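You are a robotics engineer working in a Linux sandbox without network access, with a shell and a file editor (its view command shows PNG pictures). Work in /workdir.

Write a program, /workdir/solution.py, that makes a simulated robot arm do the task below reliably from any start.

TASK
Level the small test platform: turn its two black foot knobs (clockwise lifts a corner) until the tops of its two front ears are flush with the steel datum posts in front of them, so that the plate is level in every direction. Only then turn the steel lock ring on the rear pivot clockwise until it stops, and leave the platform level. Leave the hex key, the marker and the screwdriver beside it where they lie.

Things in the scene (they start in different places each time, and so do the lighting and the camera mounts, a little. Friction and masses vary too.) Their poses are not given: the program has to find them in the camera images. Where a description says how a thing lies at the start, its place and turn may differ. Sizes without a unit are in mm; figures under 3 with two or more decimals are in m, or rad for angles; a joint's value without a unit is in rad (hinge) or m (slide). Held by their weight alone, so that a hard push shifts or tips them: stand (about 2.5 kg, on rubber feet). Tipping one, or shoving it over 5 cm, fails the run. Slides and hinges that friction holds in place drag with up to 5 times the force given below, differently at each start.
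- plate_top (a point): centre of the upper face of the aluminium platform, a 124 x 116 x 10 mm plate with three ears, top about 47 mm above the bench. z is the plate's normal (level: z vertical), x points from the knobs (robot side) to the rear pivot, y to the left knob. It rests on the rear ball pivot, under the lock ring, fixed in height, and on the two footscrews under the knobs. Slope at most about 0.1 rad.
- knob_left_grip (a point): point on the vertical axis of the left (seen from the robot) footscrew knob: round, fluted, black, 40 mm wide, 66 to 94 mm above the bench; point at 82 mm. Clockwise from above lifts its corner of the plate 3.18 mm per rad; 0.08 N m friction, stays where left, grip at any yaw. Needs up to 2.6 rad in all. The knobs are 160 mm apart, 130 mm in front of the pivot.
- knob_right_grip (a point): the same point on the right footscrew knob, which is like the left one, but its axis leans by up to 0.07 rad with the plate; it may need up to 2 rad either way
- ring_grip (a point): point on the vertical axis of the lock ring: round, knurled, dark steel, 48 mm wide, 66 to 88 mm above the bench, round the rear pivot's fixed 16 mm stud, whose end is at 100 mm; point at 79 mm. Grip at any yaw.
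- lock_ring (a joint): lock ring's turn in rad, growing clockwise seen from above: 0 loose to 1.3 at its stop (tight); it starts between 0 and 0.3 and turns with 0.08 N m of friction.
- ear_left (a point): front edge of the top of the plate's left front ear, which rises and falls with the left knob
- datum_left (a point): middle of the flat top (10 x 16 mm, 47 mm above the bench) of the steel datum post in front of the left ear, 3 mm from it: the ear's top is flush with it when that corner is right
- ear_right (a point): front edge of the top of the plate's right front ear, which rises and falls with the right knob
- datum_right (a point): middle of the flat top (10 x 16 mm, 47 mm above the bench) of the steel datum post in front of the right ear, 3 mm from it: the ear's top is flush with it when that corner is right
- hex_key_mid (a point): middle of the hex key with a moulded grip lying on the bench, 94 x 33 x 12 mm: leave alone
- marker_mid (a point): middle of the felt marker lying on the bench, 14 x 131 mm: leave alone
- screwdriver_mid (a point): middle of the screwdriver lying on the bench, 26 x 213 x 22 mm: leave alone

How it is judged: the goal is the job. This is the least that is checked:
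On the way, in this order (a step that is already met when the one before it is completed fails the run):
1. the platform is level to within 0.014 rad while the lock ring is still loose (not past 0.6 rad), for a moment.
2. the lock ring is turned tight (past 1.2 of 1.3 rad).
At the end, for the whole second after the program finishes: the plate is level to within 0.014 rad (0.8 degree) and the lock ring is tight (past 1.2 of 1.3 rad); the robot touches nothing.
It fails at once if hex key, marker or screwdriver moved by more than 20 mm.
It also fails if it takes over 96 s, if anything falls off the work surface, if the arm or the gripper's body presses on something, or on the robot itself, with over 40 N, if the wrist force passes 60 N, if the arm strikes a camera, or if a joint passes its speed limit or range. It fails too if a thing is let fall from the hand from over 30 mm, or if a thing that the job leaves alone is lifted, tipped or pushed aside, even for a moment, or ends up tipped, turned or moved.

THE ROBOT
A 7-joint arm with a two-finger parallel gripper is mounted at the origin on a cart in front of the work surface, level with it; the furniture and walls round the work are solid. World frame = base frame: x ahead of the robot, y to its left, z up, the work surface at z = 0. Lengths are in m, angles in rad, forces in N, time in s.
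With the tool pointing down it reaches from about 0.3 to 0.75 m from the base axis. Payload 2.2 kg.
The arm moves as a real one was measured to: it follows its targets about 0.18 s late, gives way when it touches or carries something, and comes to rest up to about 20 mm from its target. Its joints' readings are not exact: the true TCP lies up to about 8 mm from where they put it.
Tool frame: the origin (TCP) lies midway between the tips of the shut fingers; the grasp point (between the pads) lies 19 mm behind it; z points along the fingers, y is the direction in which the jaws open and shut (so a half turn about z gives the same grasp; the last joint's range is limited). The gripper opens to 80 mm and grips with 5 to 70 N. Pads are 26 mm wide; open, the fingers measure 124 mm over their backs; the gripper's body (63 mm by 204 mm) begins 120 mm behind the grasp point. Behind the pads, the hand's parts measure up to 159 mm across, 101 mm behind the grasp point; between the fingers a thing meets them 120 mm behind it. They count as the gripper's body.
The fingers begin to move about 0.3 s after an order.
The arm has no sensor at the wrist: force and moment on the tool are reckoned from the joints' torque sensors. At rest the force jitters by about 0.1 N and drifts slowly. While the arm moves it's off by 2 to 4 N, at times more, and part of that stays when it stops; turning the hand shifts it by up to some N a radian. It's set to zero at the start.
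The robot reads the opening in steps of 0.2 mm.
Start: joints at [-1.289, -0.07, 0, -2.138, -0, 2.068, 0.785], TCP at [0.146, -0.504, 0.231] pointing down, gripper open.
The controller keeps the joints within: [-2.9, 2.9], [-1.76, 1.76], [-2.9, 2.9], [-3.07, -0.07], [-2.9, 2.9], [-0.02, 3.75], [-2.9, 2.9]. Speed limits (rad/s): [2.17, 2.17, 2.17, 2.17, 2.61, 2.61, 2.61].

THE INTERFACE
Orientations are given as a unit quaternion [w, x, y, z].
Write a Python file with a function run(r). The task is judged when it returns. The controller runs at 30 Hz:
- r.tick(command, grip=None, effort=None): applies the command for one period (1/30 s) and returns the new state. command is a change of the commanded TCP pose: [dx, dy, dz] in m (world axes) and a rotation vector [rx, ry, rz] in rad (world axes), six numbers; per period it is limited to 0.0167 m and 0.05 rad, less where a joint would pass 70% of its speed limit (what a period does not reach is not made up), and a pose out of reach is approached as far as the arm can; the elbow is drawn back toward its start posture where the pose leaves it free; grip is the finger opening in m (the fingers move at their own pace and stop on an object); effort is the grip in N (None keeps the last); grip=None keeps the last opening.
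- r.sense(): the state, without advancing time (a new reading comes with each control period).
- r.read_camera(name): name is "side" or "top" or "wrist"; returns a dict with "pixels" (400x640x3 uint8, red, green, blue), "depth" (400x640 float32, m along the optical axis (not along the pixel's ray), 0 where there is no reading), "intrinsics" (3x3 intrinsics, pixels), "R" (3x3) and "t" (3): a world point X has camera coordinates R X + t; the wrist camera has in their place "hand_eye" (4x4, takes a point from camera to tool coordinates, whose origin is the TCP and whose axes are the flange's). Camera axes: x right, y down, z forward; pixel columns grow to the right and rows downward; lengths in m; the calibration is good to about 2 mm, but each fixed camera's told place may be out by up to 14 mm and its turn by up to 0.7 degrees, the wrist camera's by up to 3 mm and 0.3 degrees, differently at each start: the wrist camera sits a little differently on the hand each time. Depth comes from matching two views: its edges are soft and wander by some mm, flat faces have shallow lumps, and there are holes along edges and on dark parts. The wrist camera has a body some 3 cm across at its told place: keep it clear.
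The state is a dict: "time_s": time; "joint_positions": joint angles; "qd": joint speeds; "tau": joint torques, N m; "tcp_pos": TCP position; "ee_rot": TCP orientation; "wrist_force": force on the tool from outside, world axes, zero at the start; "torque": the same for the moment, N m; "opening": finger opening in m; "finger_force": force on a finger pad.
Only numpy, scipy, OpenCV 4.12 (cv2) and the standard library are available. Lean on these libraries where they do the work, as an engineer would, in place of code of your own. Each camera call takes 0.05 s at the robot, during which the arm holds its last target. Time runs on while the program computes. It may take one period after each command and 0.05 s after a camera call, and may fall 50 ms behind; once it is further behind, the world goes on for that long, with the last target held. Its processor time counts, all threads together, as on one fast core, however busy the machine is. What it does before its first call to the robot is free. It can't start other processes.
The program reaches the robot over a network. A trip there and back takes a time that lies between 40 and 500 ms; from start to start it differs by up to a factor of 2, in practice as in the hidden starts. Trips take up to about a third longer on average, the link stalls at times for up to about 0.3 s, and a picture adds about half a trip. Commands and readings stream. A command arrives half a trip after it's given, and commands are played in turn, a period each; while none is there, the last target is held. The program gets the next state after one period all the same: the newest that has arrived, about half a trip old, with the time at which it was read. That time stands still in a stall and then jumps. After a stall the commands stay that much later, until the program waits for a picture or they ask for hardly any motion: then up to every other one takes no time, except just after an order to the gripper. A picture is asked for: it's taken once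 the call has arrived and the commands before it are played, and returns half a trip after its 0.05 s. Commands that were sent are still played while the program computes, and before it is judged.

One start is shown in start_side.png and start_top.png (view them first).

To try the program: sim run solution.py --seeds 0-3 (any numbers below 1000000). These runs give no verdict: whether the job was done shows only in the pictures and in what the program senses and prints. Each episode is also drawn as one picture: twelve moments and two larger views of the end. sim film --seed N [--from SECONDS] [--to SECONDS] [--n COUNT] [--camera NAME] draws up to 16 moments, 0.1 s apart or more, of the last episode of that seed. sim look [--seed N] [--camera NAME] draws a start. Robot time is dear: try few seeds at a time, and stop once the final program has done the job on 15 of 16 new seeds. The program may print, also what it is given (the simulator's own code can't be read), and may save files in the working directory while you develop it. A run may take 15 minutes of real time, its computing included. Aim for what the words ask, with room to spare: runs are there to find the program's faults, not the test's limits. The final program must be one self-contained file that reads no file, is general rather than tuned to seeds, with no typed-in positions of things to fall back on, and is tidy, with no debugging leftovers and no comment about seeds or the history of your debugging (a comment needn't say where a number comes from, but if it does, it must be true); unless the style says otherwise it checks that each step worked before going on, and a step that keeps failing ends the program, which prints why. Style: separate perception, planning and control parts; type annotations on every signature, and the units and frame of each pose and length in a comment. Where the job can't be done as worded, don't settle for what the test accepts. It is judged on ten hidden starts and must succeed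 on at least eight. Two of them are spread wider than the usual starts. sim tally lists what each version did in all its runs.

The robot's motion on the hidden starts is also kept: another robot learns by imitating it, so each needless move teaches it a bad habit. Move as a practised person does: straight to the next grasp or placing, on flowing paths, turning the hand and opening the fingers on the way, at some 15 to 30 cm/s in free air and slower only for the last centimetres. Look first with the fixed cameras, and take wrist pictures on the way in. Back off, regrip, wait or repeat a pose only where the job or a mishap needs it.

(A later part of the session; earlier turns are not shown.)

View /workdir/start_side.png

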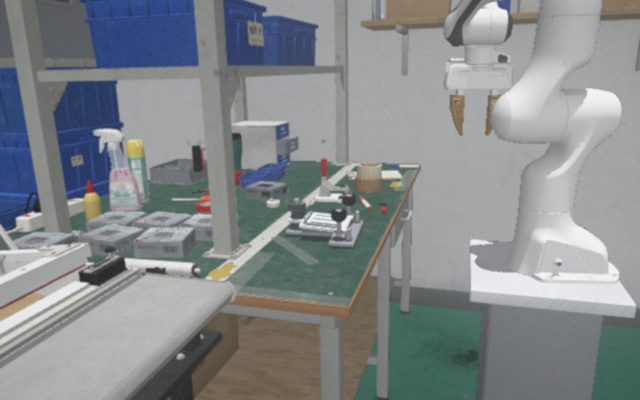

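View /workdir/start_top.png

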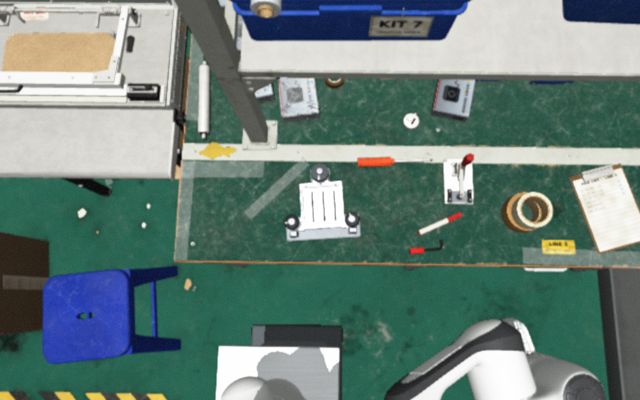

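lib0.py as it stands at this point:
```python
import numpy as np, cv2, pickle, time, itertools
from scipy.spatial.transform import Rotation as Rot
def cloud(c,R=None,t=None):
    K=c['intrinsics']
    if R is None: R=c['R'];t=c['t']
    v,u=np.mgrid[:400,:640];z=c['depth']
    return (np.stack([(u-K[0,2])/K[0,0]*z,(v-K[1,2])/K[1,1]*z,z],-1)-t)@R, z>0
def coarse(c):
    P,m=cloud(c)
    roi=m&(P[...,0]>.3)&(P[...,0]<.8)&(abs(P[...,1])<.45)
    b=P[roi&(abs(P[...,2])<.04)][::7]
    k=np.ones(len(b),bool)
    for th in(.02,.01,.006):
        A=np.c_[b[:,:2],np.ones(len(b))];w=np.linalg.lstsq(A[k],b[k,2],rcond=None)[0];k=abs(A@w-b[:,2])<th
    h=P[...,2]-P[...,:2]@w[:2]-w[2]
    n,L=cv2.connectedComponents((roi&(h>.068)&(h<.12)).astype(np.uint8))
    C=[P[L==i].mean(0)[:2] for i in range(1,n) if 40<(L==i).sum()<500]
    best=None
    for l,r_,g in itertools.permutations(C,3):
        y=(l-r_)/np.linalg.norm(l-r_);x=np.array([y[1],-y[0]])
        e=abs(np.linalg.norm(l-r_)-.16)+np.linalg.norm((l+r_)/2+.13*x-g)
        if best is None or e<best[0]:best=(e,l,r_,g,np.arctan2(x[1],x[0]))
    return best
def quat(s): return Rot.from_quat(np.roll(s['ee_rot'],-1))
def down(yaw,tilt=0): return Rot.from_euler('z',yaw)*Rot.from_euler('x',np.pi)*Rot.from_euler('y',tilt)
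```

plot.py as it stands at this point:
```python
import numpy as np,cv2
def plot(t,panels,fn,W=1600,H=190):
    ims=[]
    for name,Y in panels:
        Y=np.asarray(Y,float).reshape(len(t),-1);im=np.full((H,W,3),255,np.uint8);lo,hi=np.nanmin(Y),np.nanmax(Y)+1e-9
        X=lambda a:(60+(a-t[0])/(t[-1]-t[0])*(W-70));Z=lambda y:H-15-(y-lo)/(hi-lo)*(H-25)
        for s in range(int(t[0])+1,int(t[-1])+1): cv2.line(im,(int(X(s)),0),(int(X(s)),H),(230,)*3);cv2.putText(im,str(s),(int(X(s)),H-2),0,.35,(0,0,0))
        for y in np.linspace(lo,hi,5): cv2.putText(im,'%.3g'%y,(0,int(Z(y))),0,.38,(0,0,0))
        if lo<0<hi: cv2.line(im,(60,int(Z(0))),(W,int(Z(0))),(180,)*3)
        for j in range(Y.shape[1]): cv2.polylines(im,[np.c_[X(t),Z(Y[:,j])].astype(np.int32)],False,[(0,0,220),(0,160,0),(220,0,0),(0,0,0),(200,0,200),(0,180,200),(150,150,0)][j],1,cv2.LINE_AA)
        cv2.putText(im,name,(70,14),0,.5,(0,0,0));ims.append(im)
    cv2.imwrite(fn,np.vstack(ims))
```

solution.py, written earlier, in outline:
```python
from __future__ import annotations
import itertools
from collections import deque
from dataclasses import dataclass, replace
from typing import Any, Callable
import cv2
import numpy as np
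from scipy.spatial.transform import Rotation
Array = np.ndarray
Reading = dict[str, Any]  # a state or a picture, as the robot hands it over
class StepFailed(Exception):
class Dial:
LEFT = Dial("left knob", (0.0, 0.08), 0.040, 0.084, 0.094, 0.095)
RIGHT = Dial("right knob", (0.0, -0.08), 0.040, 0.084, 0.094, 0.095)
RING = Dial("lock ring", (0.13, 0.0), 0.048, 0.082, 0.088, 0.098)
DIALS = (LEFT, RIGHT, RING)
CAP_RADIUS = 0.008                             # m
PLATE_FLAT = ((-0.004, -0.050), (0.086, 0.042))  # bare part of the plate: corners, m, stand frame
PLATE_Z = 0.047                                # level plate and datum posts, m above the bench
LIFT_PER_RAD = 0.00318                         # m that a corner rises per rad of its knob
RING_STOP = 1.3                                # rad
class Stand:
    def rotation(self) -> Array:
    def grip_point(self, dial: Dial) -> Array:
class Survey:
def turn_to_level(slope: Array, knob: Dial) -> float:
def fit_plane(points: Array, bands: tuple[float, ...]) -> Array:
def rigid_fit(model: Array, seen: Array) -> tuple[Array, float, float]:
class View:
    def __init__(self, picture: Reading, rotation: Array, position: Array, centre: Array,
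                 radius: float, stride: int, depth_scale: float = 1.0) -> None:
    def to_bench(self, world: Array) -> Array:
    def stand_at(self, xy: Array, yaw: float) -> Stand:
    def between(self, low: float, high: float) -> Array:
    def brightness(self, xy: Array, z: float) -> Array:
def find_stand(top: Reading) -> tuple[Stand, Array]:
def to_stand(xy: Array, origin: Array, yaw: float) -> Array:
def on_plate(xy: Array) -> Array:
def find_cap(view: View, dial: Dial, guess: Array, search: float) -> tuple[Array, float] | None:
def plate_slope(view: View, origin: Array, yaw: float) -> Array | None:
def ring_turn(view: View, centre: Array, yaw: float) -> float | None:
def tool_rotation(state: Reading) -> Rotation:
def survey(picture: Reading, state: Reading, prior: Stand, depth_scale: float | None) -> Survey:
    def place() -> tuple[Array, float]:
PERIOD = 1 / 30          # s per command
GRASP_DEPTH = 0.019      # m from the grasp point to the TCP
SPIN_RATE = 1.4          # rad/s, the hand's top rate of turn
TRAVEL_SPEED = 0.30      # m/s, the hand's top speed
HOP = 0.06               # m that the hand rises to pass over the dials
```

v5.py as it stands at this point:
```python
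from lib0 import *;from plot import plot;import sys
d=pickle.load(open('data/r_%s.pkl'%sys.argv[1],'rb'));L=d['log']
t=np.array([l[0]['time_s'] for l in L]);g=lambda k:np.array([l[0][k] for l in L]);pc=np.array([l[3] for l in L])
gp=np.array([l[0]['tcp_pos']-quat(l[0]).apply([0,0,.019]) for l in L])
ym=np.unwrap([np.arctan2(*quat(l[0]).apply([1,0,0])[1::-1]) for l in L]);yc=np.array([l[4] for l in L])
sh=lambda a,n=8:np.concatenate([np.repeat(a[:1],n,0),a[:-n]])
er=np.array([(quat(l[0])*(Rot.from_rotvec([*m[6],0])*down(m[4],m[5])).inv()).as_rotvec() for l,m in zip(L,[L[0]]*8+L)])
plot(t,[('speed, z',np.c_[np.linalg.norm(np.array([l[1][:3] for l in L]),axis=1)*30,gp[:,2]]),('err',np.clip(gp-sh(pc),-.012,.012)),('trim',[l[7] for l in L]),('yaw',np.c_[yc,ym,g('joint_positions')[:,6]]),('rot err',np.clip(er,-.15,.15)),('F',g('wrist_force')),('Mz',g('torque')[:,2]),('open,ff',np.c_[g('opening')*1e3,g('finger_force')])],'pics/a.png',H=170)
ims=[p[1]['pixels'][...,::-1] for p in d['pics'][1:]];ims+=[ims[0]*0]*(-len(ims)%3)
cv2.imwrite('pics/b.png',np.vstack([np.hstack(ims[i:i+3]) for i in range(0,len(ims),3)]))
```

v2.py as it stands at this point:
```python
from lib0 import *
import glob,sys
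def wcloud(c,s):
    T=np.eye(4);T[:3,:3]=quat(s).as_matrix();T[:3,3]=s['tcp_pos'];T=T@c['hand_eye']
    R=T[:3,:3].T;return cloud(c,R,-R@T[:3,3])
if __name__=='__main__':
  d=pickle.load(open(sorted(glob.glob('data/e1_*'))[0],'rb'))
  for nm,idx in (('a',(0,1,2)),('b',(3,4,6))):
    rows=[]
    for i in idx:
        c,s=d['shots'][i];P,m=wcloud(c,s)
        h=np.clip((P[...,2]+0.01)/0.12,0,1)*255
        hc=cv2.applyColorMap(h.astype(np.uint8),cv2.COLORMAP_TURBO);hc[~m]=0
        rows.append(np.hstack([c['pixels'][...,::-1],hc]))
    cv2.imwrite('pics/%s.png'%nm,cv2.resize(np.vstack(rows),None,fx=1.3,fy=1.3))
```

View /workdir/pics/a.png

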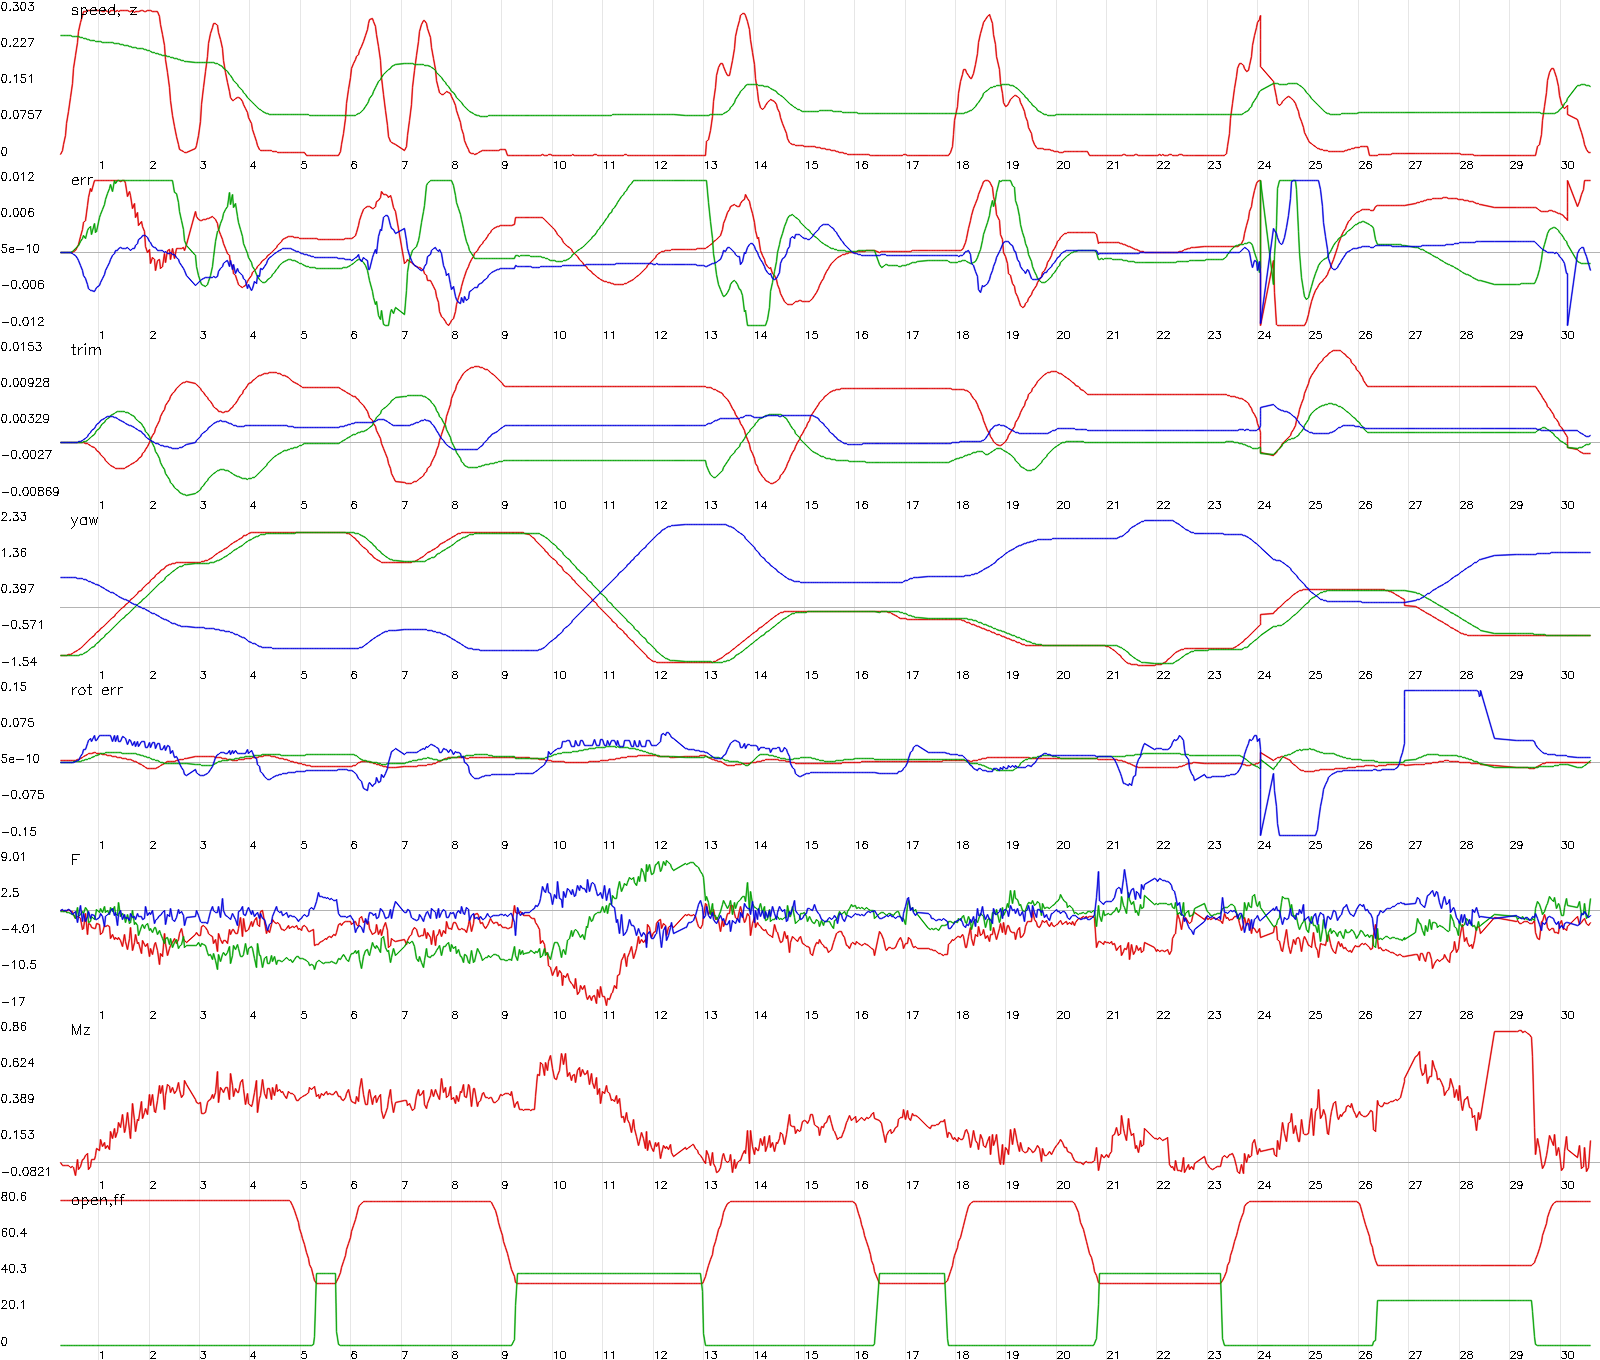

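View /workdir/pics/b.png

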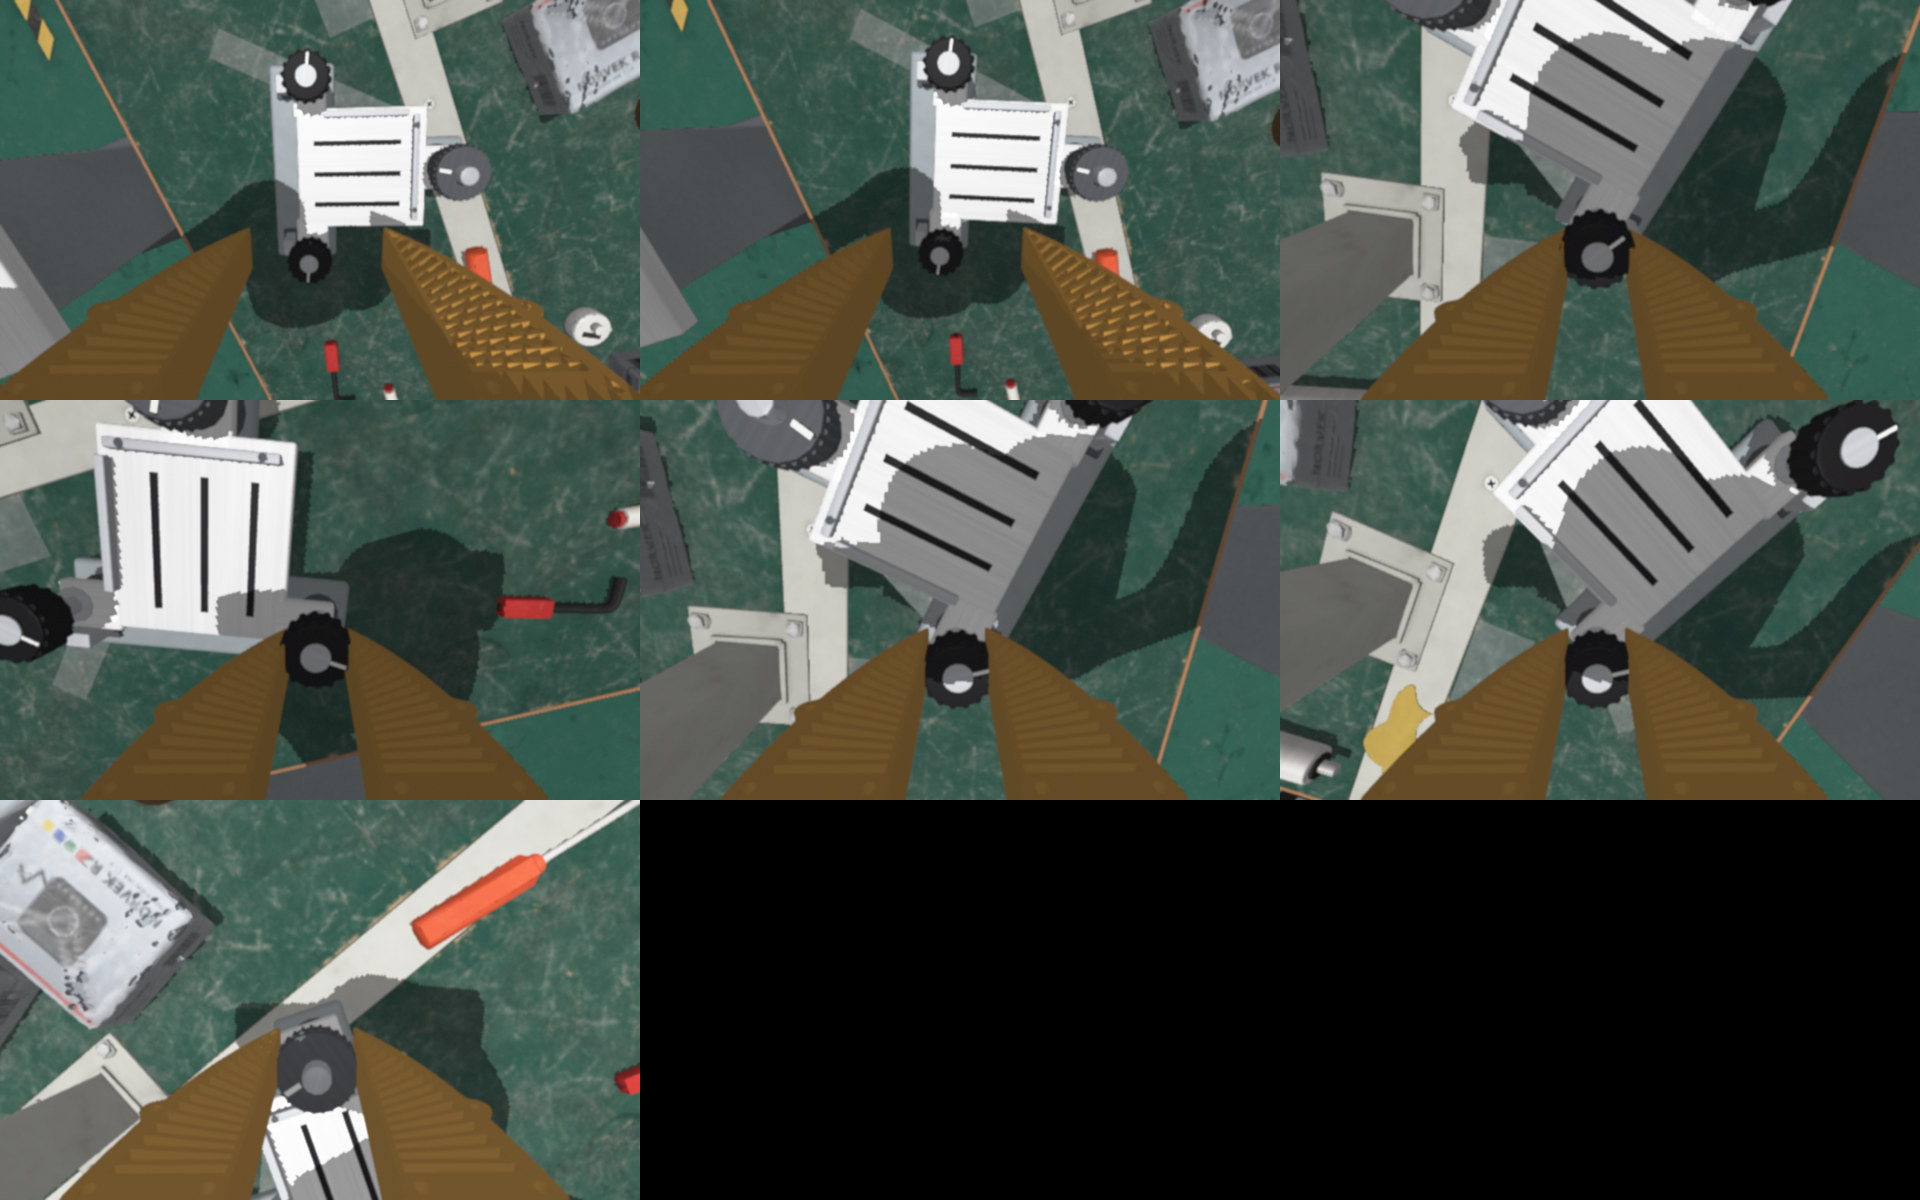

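```bash
cd /workdir; cat > v6.py <<'E'
import sys,pickle,numpy as np,cv2,solution as S
from solution import *
np.set_printoptions(precision=4,suppress=True,linewidth=200)
d=pickle.load(open('data/r_%s.pkl'%sys.argv[1],'rb'));st,_=find_stand(d['pics'][0][1]);sc=None;ims=[]
OV=S.View.__init__
def vi(self,*a,**k): OV(self,*a,**k);S.lastview=self
S.View.__init__=vi
for n,c,s,i in d['pics'][1:]:
    v=survey(c,s,st,sc);st=v.stand;sc=v.depth_scale;V=S.lastview;P=V.points
    o=V.to_bench(st.origin)[:2];xy=to_stand(P[...,:2],o,st.yaw)
    sl=v.slope if v.slope is not None else np.zeros(2)
    k=on_plate(xy)&V.between(.03,.06);z0=np.median((P[...,2]-xy@sl)[k])
    print(round(s['time_s'],2),st.origin,round(st.yaw,3),st.lean,v.slope,'piv',round(z0+sl[0]*.13,4),v.ring_turn,s['qd'][6].round(3))
    h=np.where(P[...,2]<.01,P[...,2],np.where(P[...,2]<.025,P[...,2]-.016,P[...,2]-xy@sl-z0))
    hc=cv2.applyColorMap((np.clip(h/.004+.5,0,1)*255).astype(np.uint8),cv2.COLORMAP_TURBO);hc[~V.valid]=0
    ims.append(cv2.resize(hc,None,fx=2,fy=2))
ims+=[ims[0]*0]*(-len(ims)%3)
cv2.imwrite('pics/%s.png'%sys.argv[2],np.vstack([np.hstack(ims[i:i+3]) for i in range(0,len(ims),3)]))
E
python3 v6.py 059823c8 a; python3 v6.py 056ea34f b
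```

View /workdir/pics/a.png

View /workdir/pics/b.png

```text
2.89 [ 0.5498 -0.0646  0.0012] -0.376 [-0.0158  0.0001] [ 0.0461 -0.0633] piv 0.0477 0.1814363083070408 -0.083
7.04 [ 0.5436 -0.0646  0.0027] -0.392 [-0.016   0.0016] [ 0.0458 -0.0642] piv 0.0476 0.17002192372308567 0.056
12.61 [ 0.5431 -0.0558  0.0032] -0.392 [-0.014  -0.0104] [0.0027 0.004 ] piv 0.0474 None 0.038
17.43 [ 0.5467 -0.0595  0.0015] -0.392 [-0.0099 -0.0041] [ 0.0071 -0.0087] piv 0.0475 None 0.026
21.91 [ 0.5442 -0.054   0.0029] -0.392 [-0.0137 -0.012 ] [-0.0046  0.0097] piv 0.0476 None 0.059
22.91 [ 0.5456 -0.0557  0.003 ] -0.37 [-0.0131 -0.0112] [-0.0007  0.0039] piv 0.0475 None -0.045
29.08 [ 0.546  -0.0574  0.0012] -0.37 [-0.0092 -0.0095] None piv 0.0476 1.2649644664237247 0.028
3.13 [ 0.5189 -0.0315  0.001 ] 0.149 [-0.0172 -0.0039] [ 0.0761 -0.0371] piv 0.0473 0.25416273413740076 -0.078
9.2 [ 0.5172 -0.0238  0.0028] 0.149 [-0.0119 -0.0103] [0.0252 0.0409] piv 0.0469 0.17165782923576098 0.052
15.72 [ 0.5154 -0.025   0.0007] 0.149 [-0.014  -0.0031] [ 0.0072 -0.0082] piv 0.0471 None 0.047
20.72 [ 0.5168 -0.0241  0.0027] 0.149 [-0.0114 -0.0093] [-0.0055  0.011 ] piv 0.0469 None 0.051
21.77 [ 0.5165 -0.0233  0.0027] 0.15 [-0.0114 -0.009 ] [-0.0003  0.0026] piv 0.047 None -0.047
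27.73 [ 0.515  -0.0228  0.002 ] 0.15 [-0.0075 -0.0051] [ 0.     -0.0025] piv 0.0469 1.350696681456687 0.053
```

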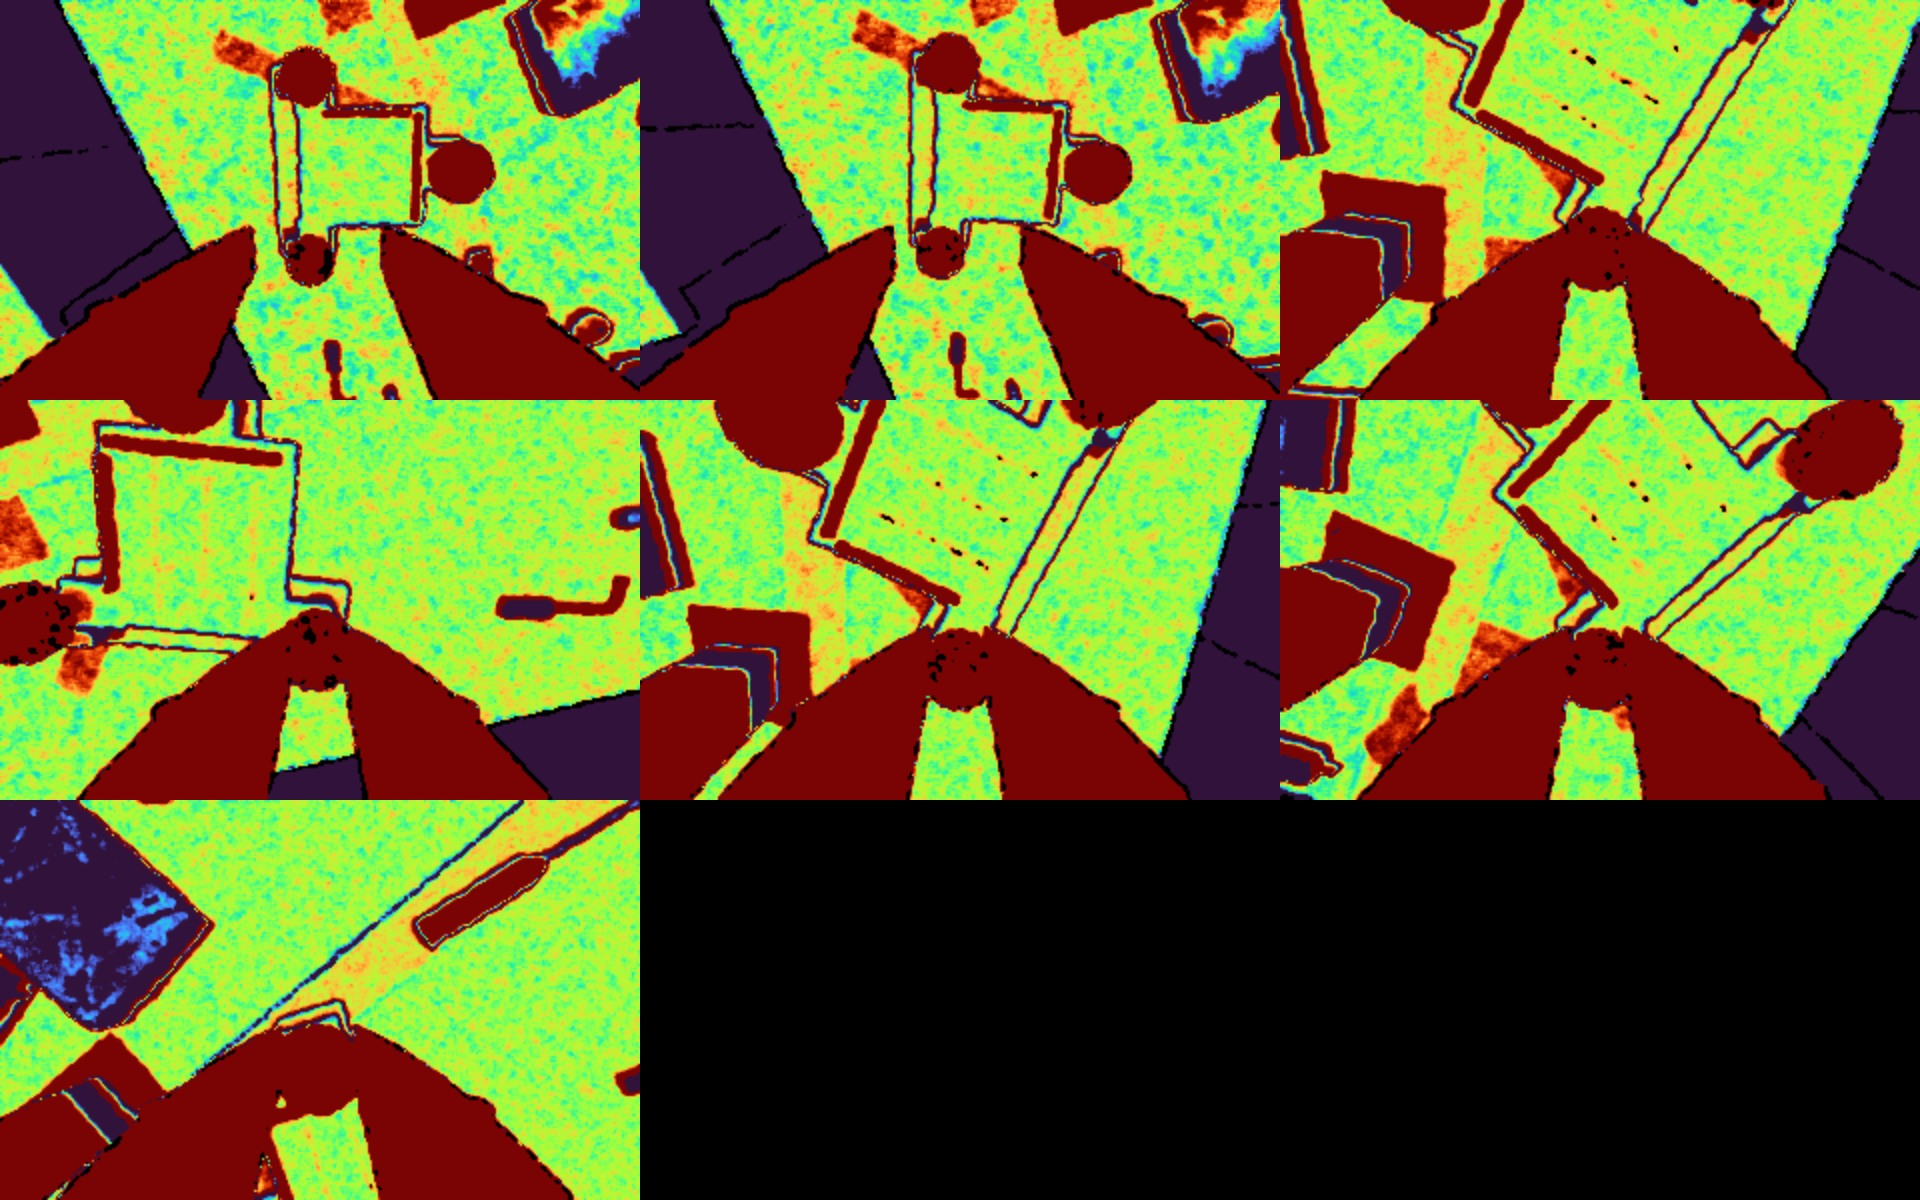

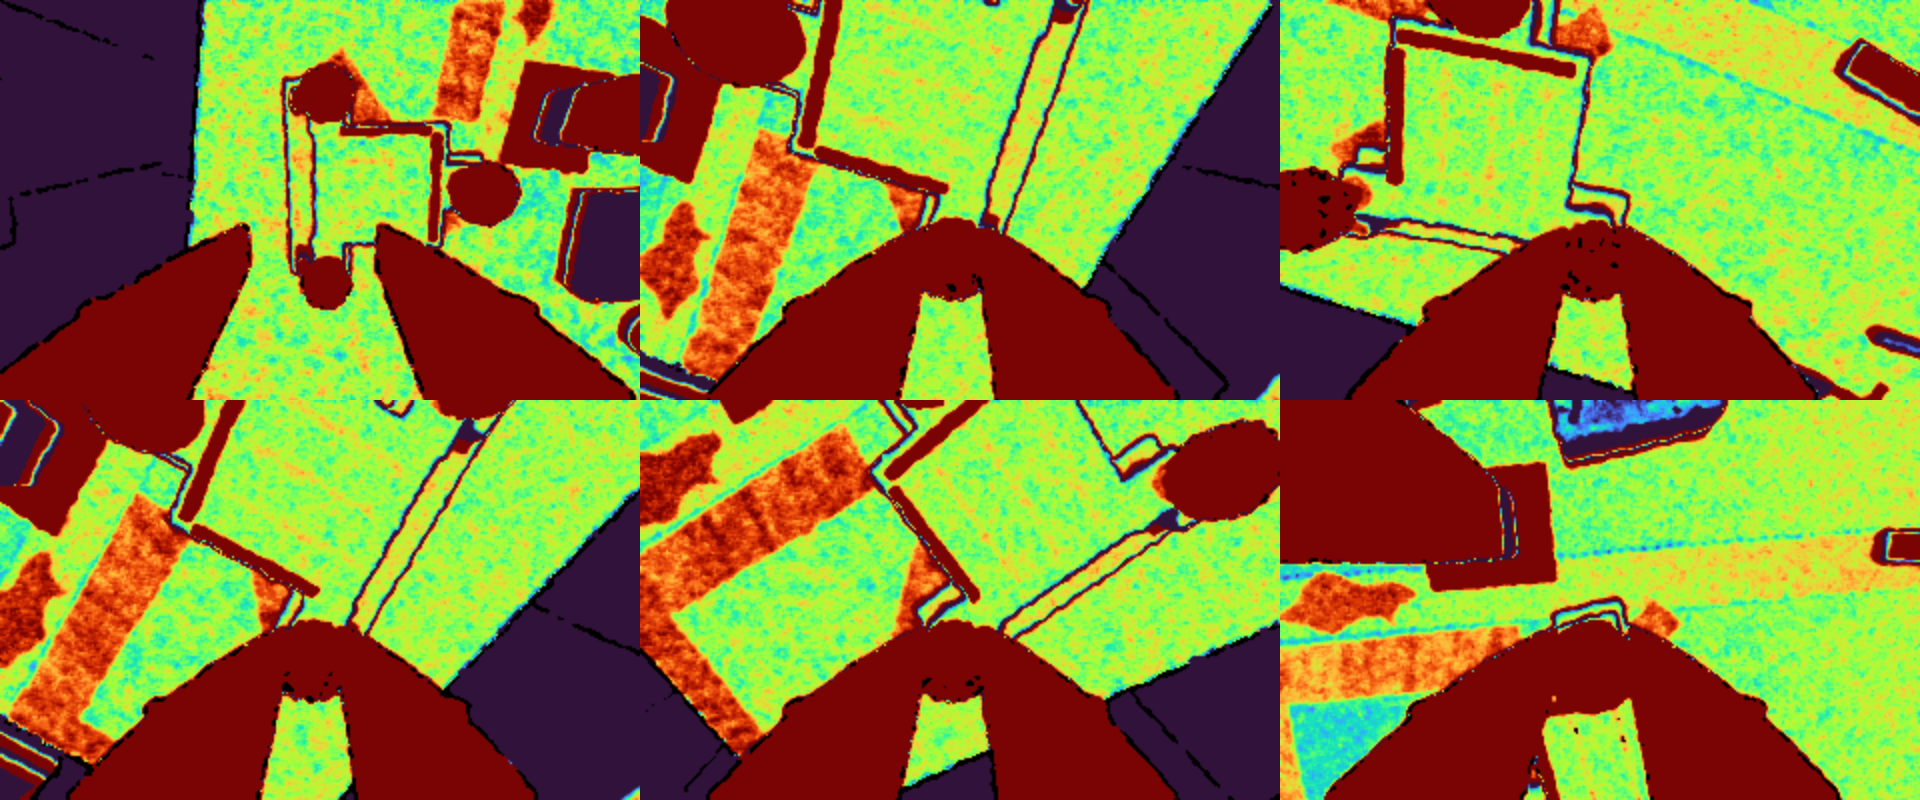

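```bash
cd /workdir; cat > t3.py <<'E'
import solution as S,glob,pickle,numpy as np
from solution import *
np.set_printoptions(precision=4,suppress=True,linewidth=220)
oc=S.find_cap
def fc(v,d,g,s):
    r=oc(v,d,g,s);out.append(None if r is None else (v.level@[*r[0],.085]+v.shift)[:2]);return r
S.find_cap=fc
for f,tag in zip(sorted(glob.glob('data/e1_*')),('056ea34f','059823c8')):
    d=pickle.load(open(f,'rb'));st,ob=find_stand(d['top']);c,s=d['shots'][2];out=[];v0=survey(c,s,st,None)
    r=pickle.load(open('data/r_%s.pkl'%tag,'rb'))
    for c,s in d['shots']+[(p[1],p[2]) for p in r['pics'][1:]]:
        out=[];v=survey(c,s,v0.stand,v0.depth_scale)
        print(round(s['time_s'],2),round(np.arctan2(*tool_rotation(s).apply([1,0,0])[1::-1]),2),*out,round(v.stand.yaw,3),v.stand.lean,np.abs(s['qd']).max().round(3))
    i=r['pics'][1][3]
    for l in r['log'][i-6:i]+[(r['pics'][1][2],)]+r['log'][i:i+2]: print('   ',l[0]['time_s'],l[0]['tcp_pos'],l[0]['joint_positions'][6].round(3))
E
python3 t3.py
cat > v7.py <<'E'
from lib0 import *;from plot import plot;import sys
def fk(q):
    a=[0,0,0,.0825,-.0825,0,.088];dd=[.333,0,.316,0,.384,0,0];al=np.pi/2*np.array([0,-1,1,1,-1,1,1]);T=np.eye(4);Z=[];O=[]
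    for i in range(7):
        c,s,ca,sa=np.cos(q[i]),np.sin(q[i]),np.cos(al[i]),np.sin(al[i])
        T=T@np.array([[c,-s,0,a[i]],[s*ca,c*ca,-sa,-dd[i]*sa],[s*sa,c*sa,ca,dd[i]*ca],[0,0,0,1]]);Z.append(T[:3,2]);O.append(T[:3,3])
    p=T[:3,3]+.3123*T[:3,2];Z=np.array(Z);return p,T[:3,:3],np.r_[np.cross(Z,p-np.array(O)).T,Z.T]
if __name__=='__main__':
    d=pickle.load(open('data/r_%s.pkl'%sys.argv[1],'rb'));L=d['log'][:420]
    q=np.array([-1.289,-.07,0,-2.138,0,2.068,.785]);p,R,J=fk(q);R=Rot.from_matrix(R);Q=[]
    for i,l in enumerate(L):
        p=p+l[1][:3];R=Rot.from_rotvec(l[1][3:])*R;q[2]=L[min(i+7,len(L)-1)][0]['joint_positions'][2]
        for _ in range(3):
            pp,RR,J=fk(q);k=[0,1,3,4,5,6];q[k]+=np.linalg.solve(J[:,k],np.r_[p-pp,(R*Rot.from_matrix(RR).inv()).as_rotvec()])
        Q.append(q.copy())
    Q=np.array(Q);M=np.array([l[0]['joint_positions'] for l in L]);t=np.array([l[0]['time_s'] for l in L]);sh=lambda a,n=8:np.concatenate([np.repeat(a[:1],n,0),a[:-n]])
    V=np.gradient(sh(Q),axis=0)*30
    plot(t,[('j%d err, v/30'%(j+1),np.c_[np.clip(M[:,j]-sh(Q)[:,j],-.04,.04),np.clip(V[:,j]/30,-.04,.04)]) for j in(0,1,3,4,5,6)],'pics/a.png')
E
python3 v7.py 059823c8
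```

View /workdir/pics/a.png

```text
4.29 0.14 [0.5033 0.051 ] [ 0.522  -0.1033] [ 0.6434 -0.01  ] 0.141 [-0.0161 -0.0047] 0.074
6.49 0.16 [0.5033 0.0531] [ 0.5225 -0.1011] None 0.142 [-0.015  -0.0049] 0.036
9.49 1.71 [0.5042 0.0498] [ 0.5235 -0.1042] [ 0.6452 -0.0113] 0.142 [-0.0168 -0.0053] 0.012
12.48 -3.0 [0.5075 0.0519] [ 0.5269 -0.1022] [ 0.6489 -0.0087] 0.146 [-0.0166 -0.0076] 0.008
14.68 -3.0 [0.5073 0.0531] [ 0.5268 -0.1014] None 0.142 [-0.0159 -0.0075] 0.007
14.87 -3.0 [0.507  0.0529] [ 0.5268 -0.1014] None 0.142 [-0.0158 -0.0075] 0.003
18.25 2.48 [0.5057 0.0504] None None 0.142 [-0.0164 -0.0085] 0.002
20.66 2.44 [0.5067 0.0499] [ 0.5258 -0.1047] None 0.142 [-0.0175 -0.0043] 0.018
3.13 1.71 [0.5064 0.0495] [ 0.5271 -0.1053] [ 0.6479 -0.0109] 0.148 [-0.0173 -0.0038] 0.078
9.2 -1.13 [0.5052 0.0561] None [ 0.6445 -0.0032] 0.15 [-0.0119 -0.0103] 0.052
15.72 0.32 None [ 0.526  -0.1033] None 0.142 [-0.014 -0.003] 0.047
20.72 -0.94 [0.5044 0.0566] None None 0.142 [-0.0113 -0.0093] 0.051
21.77 -0.5 [0.5039 0.0565] [ 0.5275 -0.1012] None 0.148 [-0.0115 -0.009 ] 0.047
27.73 -0.1 None None [ 0.6427 -0.0025] 0.142 [-0.0077 -0.0053] 0.053
    2.8 [ 0.487  -0.06    0.1638] -0.939
    2.825 [ 0.4903 -0.0567  0.163 ] -0.952
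    2.8667 [ 0.4952 -0.052   0.1617] -0.971
    2.9 [ 0.4987 -0.049   0.1607] -0.984
    2.9333 [ 0.5017 -0.0466  0.1598] -0.994
    2.9667 [ 0.5042 -0.0449  0.159 ] -1.003
    3.1333 [ 0.511  -0.0429  0.1569] -1.025
    3.1667 [ 0.5116 -0.0433  0.1569] -1.027
    3.2 [ 0.5121 -0.0438  0.1569] -1.029
4.23 -0.37 [0.5749 0.0134] [ 0.5138 -0.1299] [ 0.6649 -0.1093] -0.387 [-0.0144 -0.0052] 0.086
6.42 -0.37 [0.5744 0.0152] [ 0.514  -0.1285] [ 0.6648 -0.1074] -0.384 [-0.0137 -0.0059] 0.038
9.43 1.17 [0.5774 0.0131] [ 0.517  -0.1305] [ 0.668  -0.1103] -0.386 [-0.0167 -0.0005] 0.028
12.43 2.74 [0.5799 0.0162] [ 0.5195 -0.127 ] [ 0.6714 -0.1067] -0.379 [-0.0223 -0.0038] 0.032
14.62 2.74 [0.5799 0.0176] [ 0.5196 -0.1257] None -0.386 [-0.0216 -0.0042] 0.012
14.8 2.74 [0.5798 0.0177] [ 0.5196 -0.1258] None -0.386 [-0.0212 -0.0043] 0.005
18.2 1.94 [0.5788 0.0151] None None -0.386 [-0.0186 -0.004 ] 0.003
20.58 1.9 [0.5795 0.0133] [ 0.5196 -0.1304] [ 0.6711 -0.1097] -0.379 [-0.0187  0.0008] 0.023
2.89 1.17 [0.5792 0.0112] [ 0.5199 -0.1328] [ 0.6707 -0.111 ] -0.376 [-0.0158  0.0001] 0.083
7.04 1.22 [0.5743 0.0108] [ 0.5123 -0.1322] [ 0.6639 -0.113 ] -0.392 [-0.016   0.0016] 0.131
12.61 -1.44 [0.5738 0.0196] None None -0.386 [-0.014  -0.0104] 0.038
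17.43 -0.29 None [ 0.5152 -0.132 ] None -0.386 [-0.0099 -0.004 ] 0.026
21.91 -1.51 [0.5744 0.0208] None None -0.386 [-0.0137 -0.012 ] 0.059
22.91 -1.14 [0.5735 0.02  ] [ 0.5157 -0.1293] None -0.37 [-0.0131 -0.0112] 0.045
29.08 -0.71 None None [ 0.666  -0.1031] -0.386 [-0.0093 -0.0096] 0.03
    2.575 [ 0.5182 -0.1032  0.1805] -0.474
    2.6083 [ 0.5235 -0.0993  0.1794] -0.487
    2.6417 [ 0.5281 -0.096   0.1783] -0.499
    2.675 [ 0.5321 -0.0934  0.1773] -0.509
    2.7 [ 0.5347 -0.0918  0.1766] -0.515
    2.7417 [ 0.5384 -0.0899  0.1755] -0.523
    2.8917 [ 0.5451 -0.0891  0.1735] -0.541
    2.9167 [ 0.5456 -0.0896  0.1735] -0.543
    2.95 [ 0.5461 -0.0901  0.1736] -0.545
```

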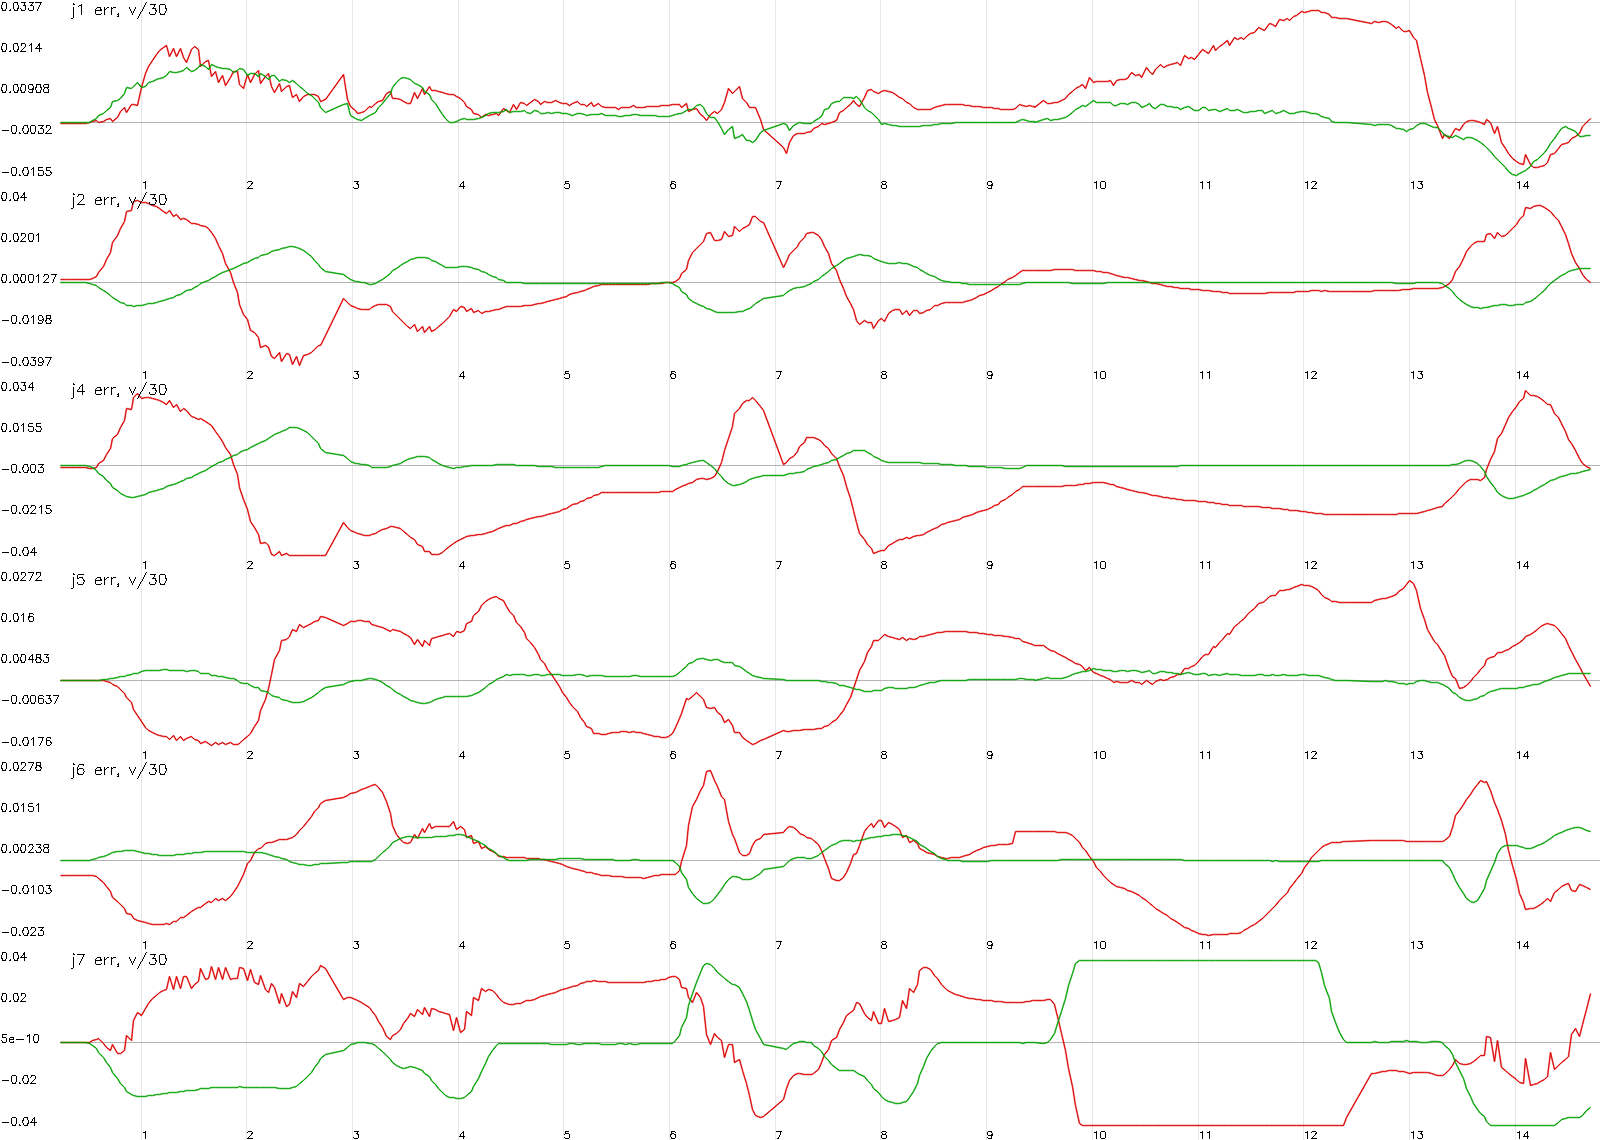

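```bash
cd /workdir; cat > fit.py <<'E'
from v7 import *;import glob
from scipy.optimize import least_squares
np.set_printoptions(precision=4,suppress=True,linewidth=220)
for f in sorted(glob.glob('data/e1_*')):
    L=pickle.load(open(f,'rb'))['log'];q=np.array([-1.289,-.07,0,-2.138,0,2.068,.785]);p0,R0,_=fk(q);dp=p0-L[0][3]['tcp_pos'];Q=[]
    for i,l in enumerate(L):
        q[2]=L[min(i+7,len(L)-1)][3]['joint_positions'][2]
        for _ in range(3):
            pp,RR,J=fk(q);k=[0,1,3,4,5,6];q[k]+=np.linalg.solve(J[:,k],np.r_[l[0]+dp-pp,(down(l[1],l[2])*Rot.from_matrix(RR).inv()).as_rotvec()])
        Q.append(q.copy())
    Q=np.array(Q);M=np.array([l[3]['joint_positions'] for l in L]);n=np.arange(len(Q));out=[]
    def sim(x,j):
        c=np.interp(n-x[2],n,Q[:,j])+x[3];y=M[0,j];Y=[]
        for v in c:
            e=v-y;y+=np.sign(e)*max(abs(e)-x[0],0)*x[1];Y.append(y)
        return np.array(Y)-M[:,j]
    for j in(0,1,3,4,5,6):
        r=least_squares(sim,[.01,.3,4.5,0],args=(j,),x_scale=[.01,.1,1,.01]);print(j+1,r.x,r.fun.std().round(4))
    print(dp)
E
python3 fit.py
```

```text
1 [0.0027 0.8045 7.2405 0.005 ] 0.0027
2 [0.0131 0.2722 7.482  0.008 ] 0.0081
4 [ 0.0171  0.1878  5.6874 -0.0102] 0.0064
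5 [ 0.0161  0.3986  5.878  -0.0014] 0.0018
6 [0.0169 0.4338 6.7284 0.0069] 0.0056
7 [0.0228 0.3131 5.5044 0.7871] 0.0054
[ 0.0005 -0.0017  0.0015]
1 [0.0013 0.7417 7.0698 0.0036] 0.0025
2 [0.0121 0.2421 7.0554 0.0088] 0.0086
4 [ 0.0196  0.1767  5.045  -0.0111] 0.0071
5 [0.0155 0.1813 3.4915 0.0012] 0.0038
6 [0.0179 0.6231 7.2453 0.0084] 0.006
7 [0.0205 0.235  4.891  0.7889] 0.0101
[ 0.0005 -0.0017  0.0015]
```

```bash
cd /workdir; cat > sur.py <<'E'
import glob,pickle,numpy as np,sys
from v7 import fk
import solution as S
from solution import *
np.set_printoptions(precision=1,suppress=True,linewidth=220)
class Fake:
    def __init__(s,fr,dl):
        s.q0=np.array([-1.289,-.07,0,-2.138,0,2.068,0]);s.q=s.q0.copy();s.m=s.q.copy();p,R,_=fk(s.q);s.p=p;s.R=Rotation.from_matrix(R);s.h=[s.q.copy()]*dl
        s.d=fr*np.array([.004,.013,.013,.018,.016,.017,.022]);s.g=np.array([.4,.25,.25,.19,.3,.4,.3]);s.v=np.zeros(7)
    def sense(s):
        p,R,_=fk(s.m);return dict(tcp_pos=p,ee_rot=np.roll(Rotation.from_matrix(R).as_quat(),1),qd=s.v,opening=.08)
    def tick(s,c,grip=None,effort=None):
        s.p=s.p+c[:3];s.R=Rotation.from_rotvec(c[3:])*s.R
        for _ in range(2):
            p,R,J=fk(s.q);Ji=np.linalg.pinv(J);s.q=s.q+Ji@np.r_[s.p-p,(s.R*Rotation.from_matrix(R).inv()).as_rotvec()]+(np.eye(7)-Ji@J)@(s.q0-s.q)*.015*np.array([0,1,1,1,1,1,0])
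        s.h.append(s.q.copy());e=s.h.pop(0)-s.m;s.v=np.sign(e)*np.maximum(abs(e)-s.d,0)*s.g*30;s.m=s.m+s.v/30
        return s.sense()
D=[find_stand(pickle.load(open(f,'rb'))['top']) for f in sorted(glob.glob('data/s_*.pkl'))[:14]]
def test(A,name):
  for fr,dl in((1,5),(1.5,7)):
    E=[];W=[];Z=[]
    for st,ob in D:
        ob=ob+st.origin;a=A(Fake(fr,dl));a.follow(sweep(a.pose,plan_look(st)));a.hold_until(lambda:False,.3);e=[];w=[];z=[]
        for dial,turn in((LEFT,3.6),(RIGHT,1.0),(RING,1.25)):
            k=plan_stroke(st,dial,turn,a.pose,False,ob);mv=plan_hop(a.pose,k.grasp,st.grip_point(LEFT)[2]+S.HOP,ob);tr=[]
            for t in np.arange(PERIOD,mv.duration+.6,PERIOD):
                a.step(mv.pose_at(min(t,mv.duration)));d=a.grasp_point()-k.grasp.point
                if t>mv.duration-.8 and d[2]<.03:tr.append(np.hypot(*d[:2]))
            a.holding=True;a.hold_until(lambda:False,.25);d=a.grasp_point()-k.grasp.point;e.append(np.hypot(*d[:2]));z.append(abs(d[2]));w.append(max(tr))
            a.follow(spin(a.pose,np.clip(a.pose.yaw-turn,*k.yaw_range)));a.hold_until(lambda:False,.5);a.holding=False
        E.append(e);W.append(w);Z.append(z)
    print(name,fr,'contact mean/max',np.mean(E,0)*1e3,np.max(E,0)*1e3,'z',np.max(Z,0)*1e3,'entry',np.mean(W,0)*1e3,np.max(W,0)*1e3)
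def mk(gain,leak,back,gfast=0,thr=.004):
    class A(Arm):
        def step(s,pose,grip=None,effort=None):
            h=s.holding
            if not h:
                tr=np.array(s.trail);mov=np.linalg.norm(tr[-back,:2]-pose.point[:2])>thr
                s.trim=s.trim*(1-leak*PERIOD)+gfast*PERIOD*s.path_error() if mov else s.trim+gain*PERIOD*s.path_error()
            s.holding=True;Arm.step(s,pose,grip,effort);s.holding=h
    return A
if __name__=='__main__':
    test(Arm,'orig')
    for a in((0,0,10),(2,3,10),(2,3,13),(2.5,3,13),(2,3,13,1.5),(2,2,13,1.0),(1.5,2,13,1.5)): test(mk(*a),a)
E
OMP_NUM_THREADS=1 python3 sur.py
```

```text
orig 1 contact mean/max [8.1 5.4 5.1] [13.2 10.8 12. ] z [ 7.5 10.8 15.2] entry [12.2 11.  11. ] [16.7 17.7 17.2]
orig 1.5 contact mean/max [10.8  8.6  6.4] [15.6 13.8 13. ] z [14.7 16.3 11.3] entry [17.2 14.1 16.4] [22.1 17.5 29.8]
(0, 0, 10) 1 contact mean/max [10.   8.  10.6] [11.7 10.  13.8] z [10.6 11.4  7.4] entry [13.6 10.6 15.9] [14.9 15.5 20.2]
(0, 0, 10) 1.5 contact mean/max [15.2 12.9 16.9] [16.8 16.7 20.3] z [16.  17.2  9.2] entry [18.1 15.4 20.5] [19.9 19.5 23.3]
(2, 3, 10) 1 contact mean/max [4.  3.8 5.4] [ 5.6  6.5 10.8] z [5.5 5.3 4.9] entry [13.1 10.6 14.4] [15.  14.6 16.3]
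(2, 3, 10) 1.5 contact mean/max [6.3 7.5 9.8] [10.1 14.2 15. ] z [9.1 6.5 4.9] entry [16.9 15.6 18. ] [18.8 18.5 21.8]
(2, 3, 13) 1 contact mean/max [3.  3.5 5.1] [5.  7.2 9.8] z [5.8 5.7 4.1] entry [13.6 10.6 14.8] [15.2 15.3 16.5]
(2, 3, 13) 1.5 contact mean/max [5.  7.  9.7] [ 9.7 14.4 15.5] z [7.1 7.4 4.2] entry [17.5 15.9 18.7] [19.  18.4 22. ]
(2.5, 3, 13) 1 contact mean/max [5.1 5.  7. ] [ 7.2  7.8 11.9] z [4.1 6.3 4.8] entry [13.6 10.6 14.6] [15.2 15.2 16.7]
(2.5, 3, 13) 1.5 contact mean/max [ 8.4 10.3 13.1] [14.9 15.3 18.2] z [4.9 5.  5.7] entry [17.5 15.7 18.8] [18.9 18.2 22. ]
(2, 3, 13, 1.5) 1 contact mean/max [3.7 3.3 4.5] [5.1 7.6 8.5] z [5.7 7.4 5.2] entry [11.6  8.5 12.4] [15.2 12.8 14.4]
(2, 3, 13, 1.5) 1.5 contact mean/max [5.8 5.9 8.4] [ 7.6 15.7 13.9] z [ 8.9 13.3  5.8] entry [15.9 11.8 16.5] [18.4 16.4 19.1]
(2, 2, 13, 1.0) 1 contact mean/max [3.9 3.3 4.5] [4.9 7.9 8.8] z [5.7 8.2 5.2] entry [12.5  8.4 12.6] [15.4 13.4 14.5]
(2, 2, 13, 1.0) 1.5 contact mean/max [5.6 5.6 8.5] [ 7.5 15.2 13.7] z [7.9 6.9 6.5] entry [16.9 12.4 16.7] [19.6 17.  19.2]
(1.5, 2, 13, 1.5) 1 contact mean/max [3.2 3.8 3.2] [4.9 7.9 6.2] z [7.8 9.6 6.4] entry [11.7  7.9 11.8] [15.7 12.6 15. ]
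(1.5, 2, 13, 1.5) 1.5 contact mean/max [4.4 5.9 5.3] [ 7.4 15.2  9.6] z [12.3 15.3  8.5] entry [16.2 10.6 15.8] [18.9 16.1 18.9]
```

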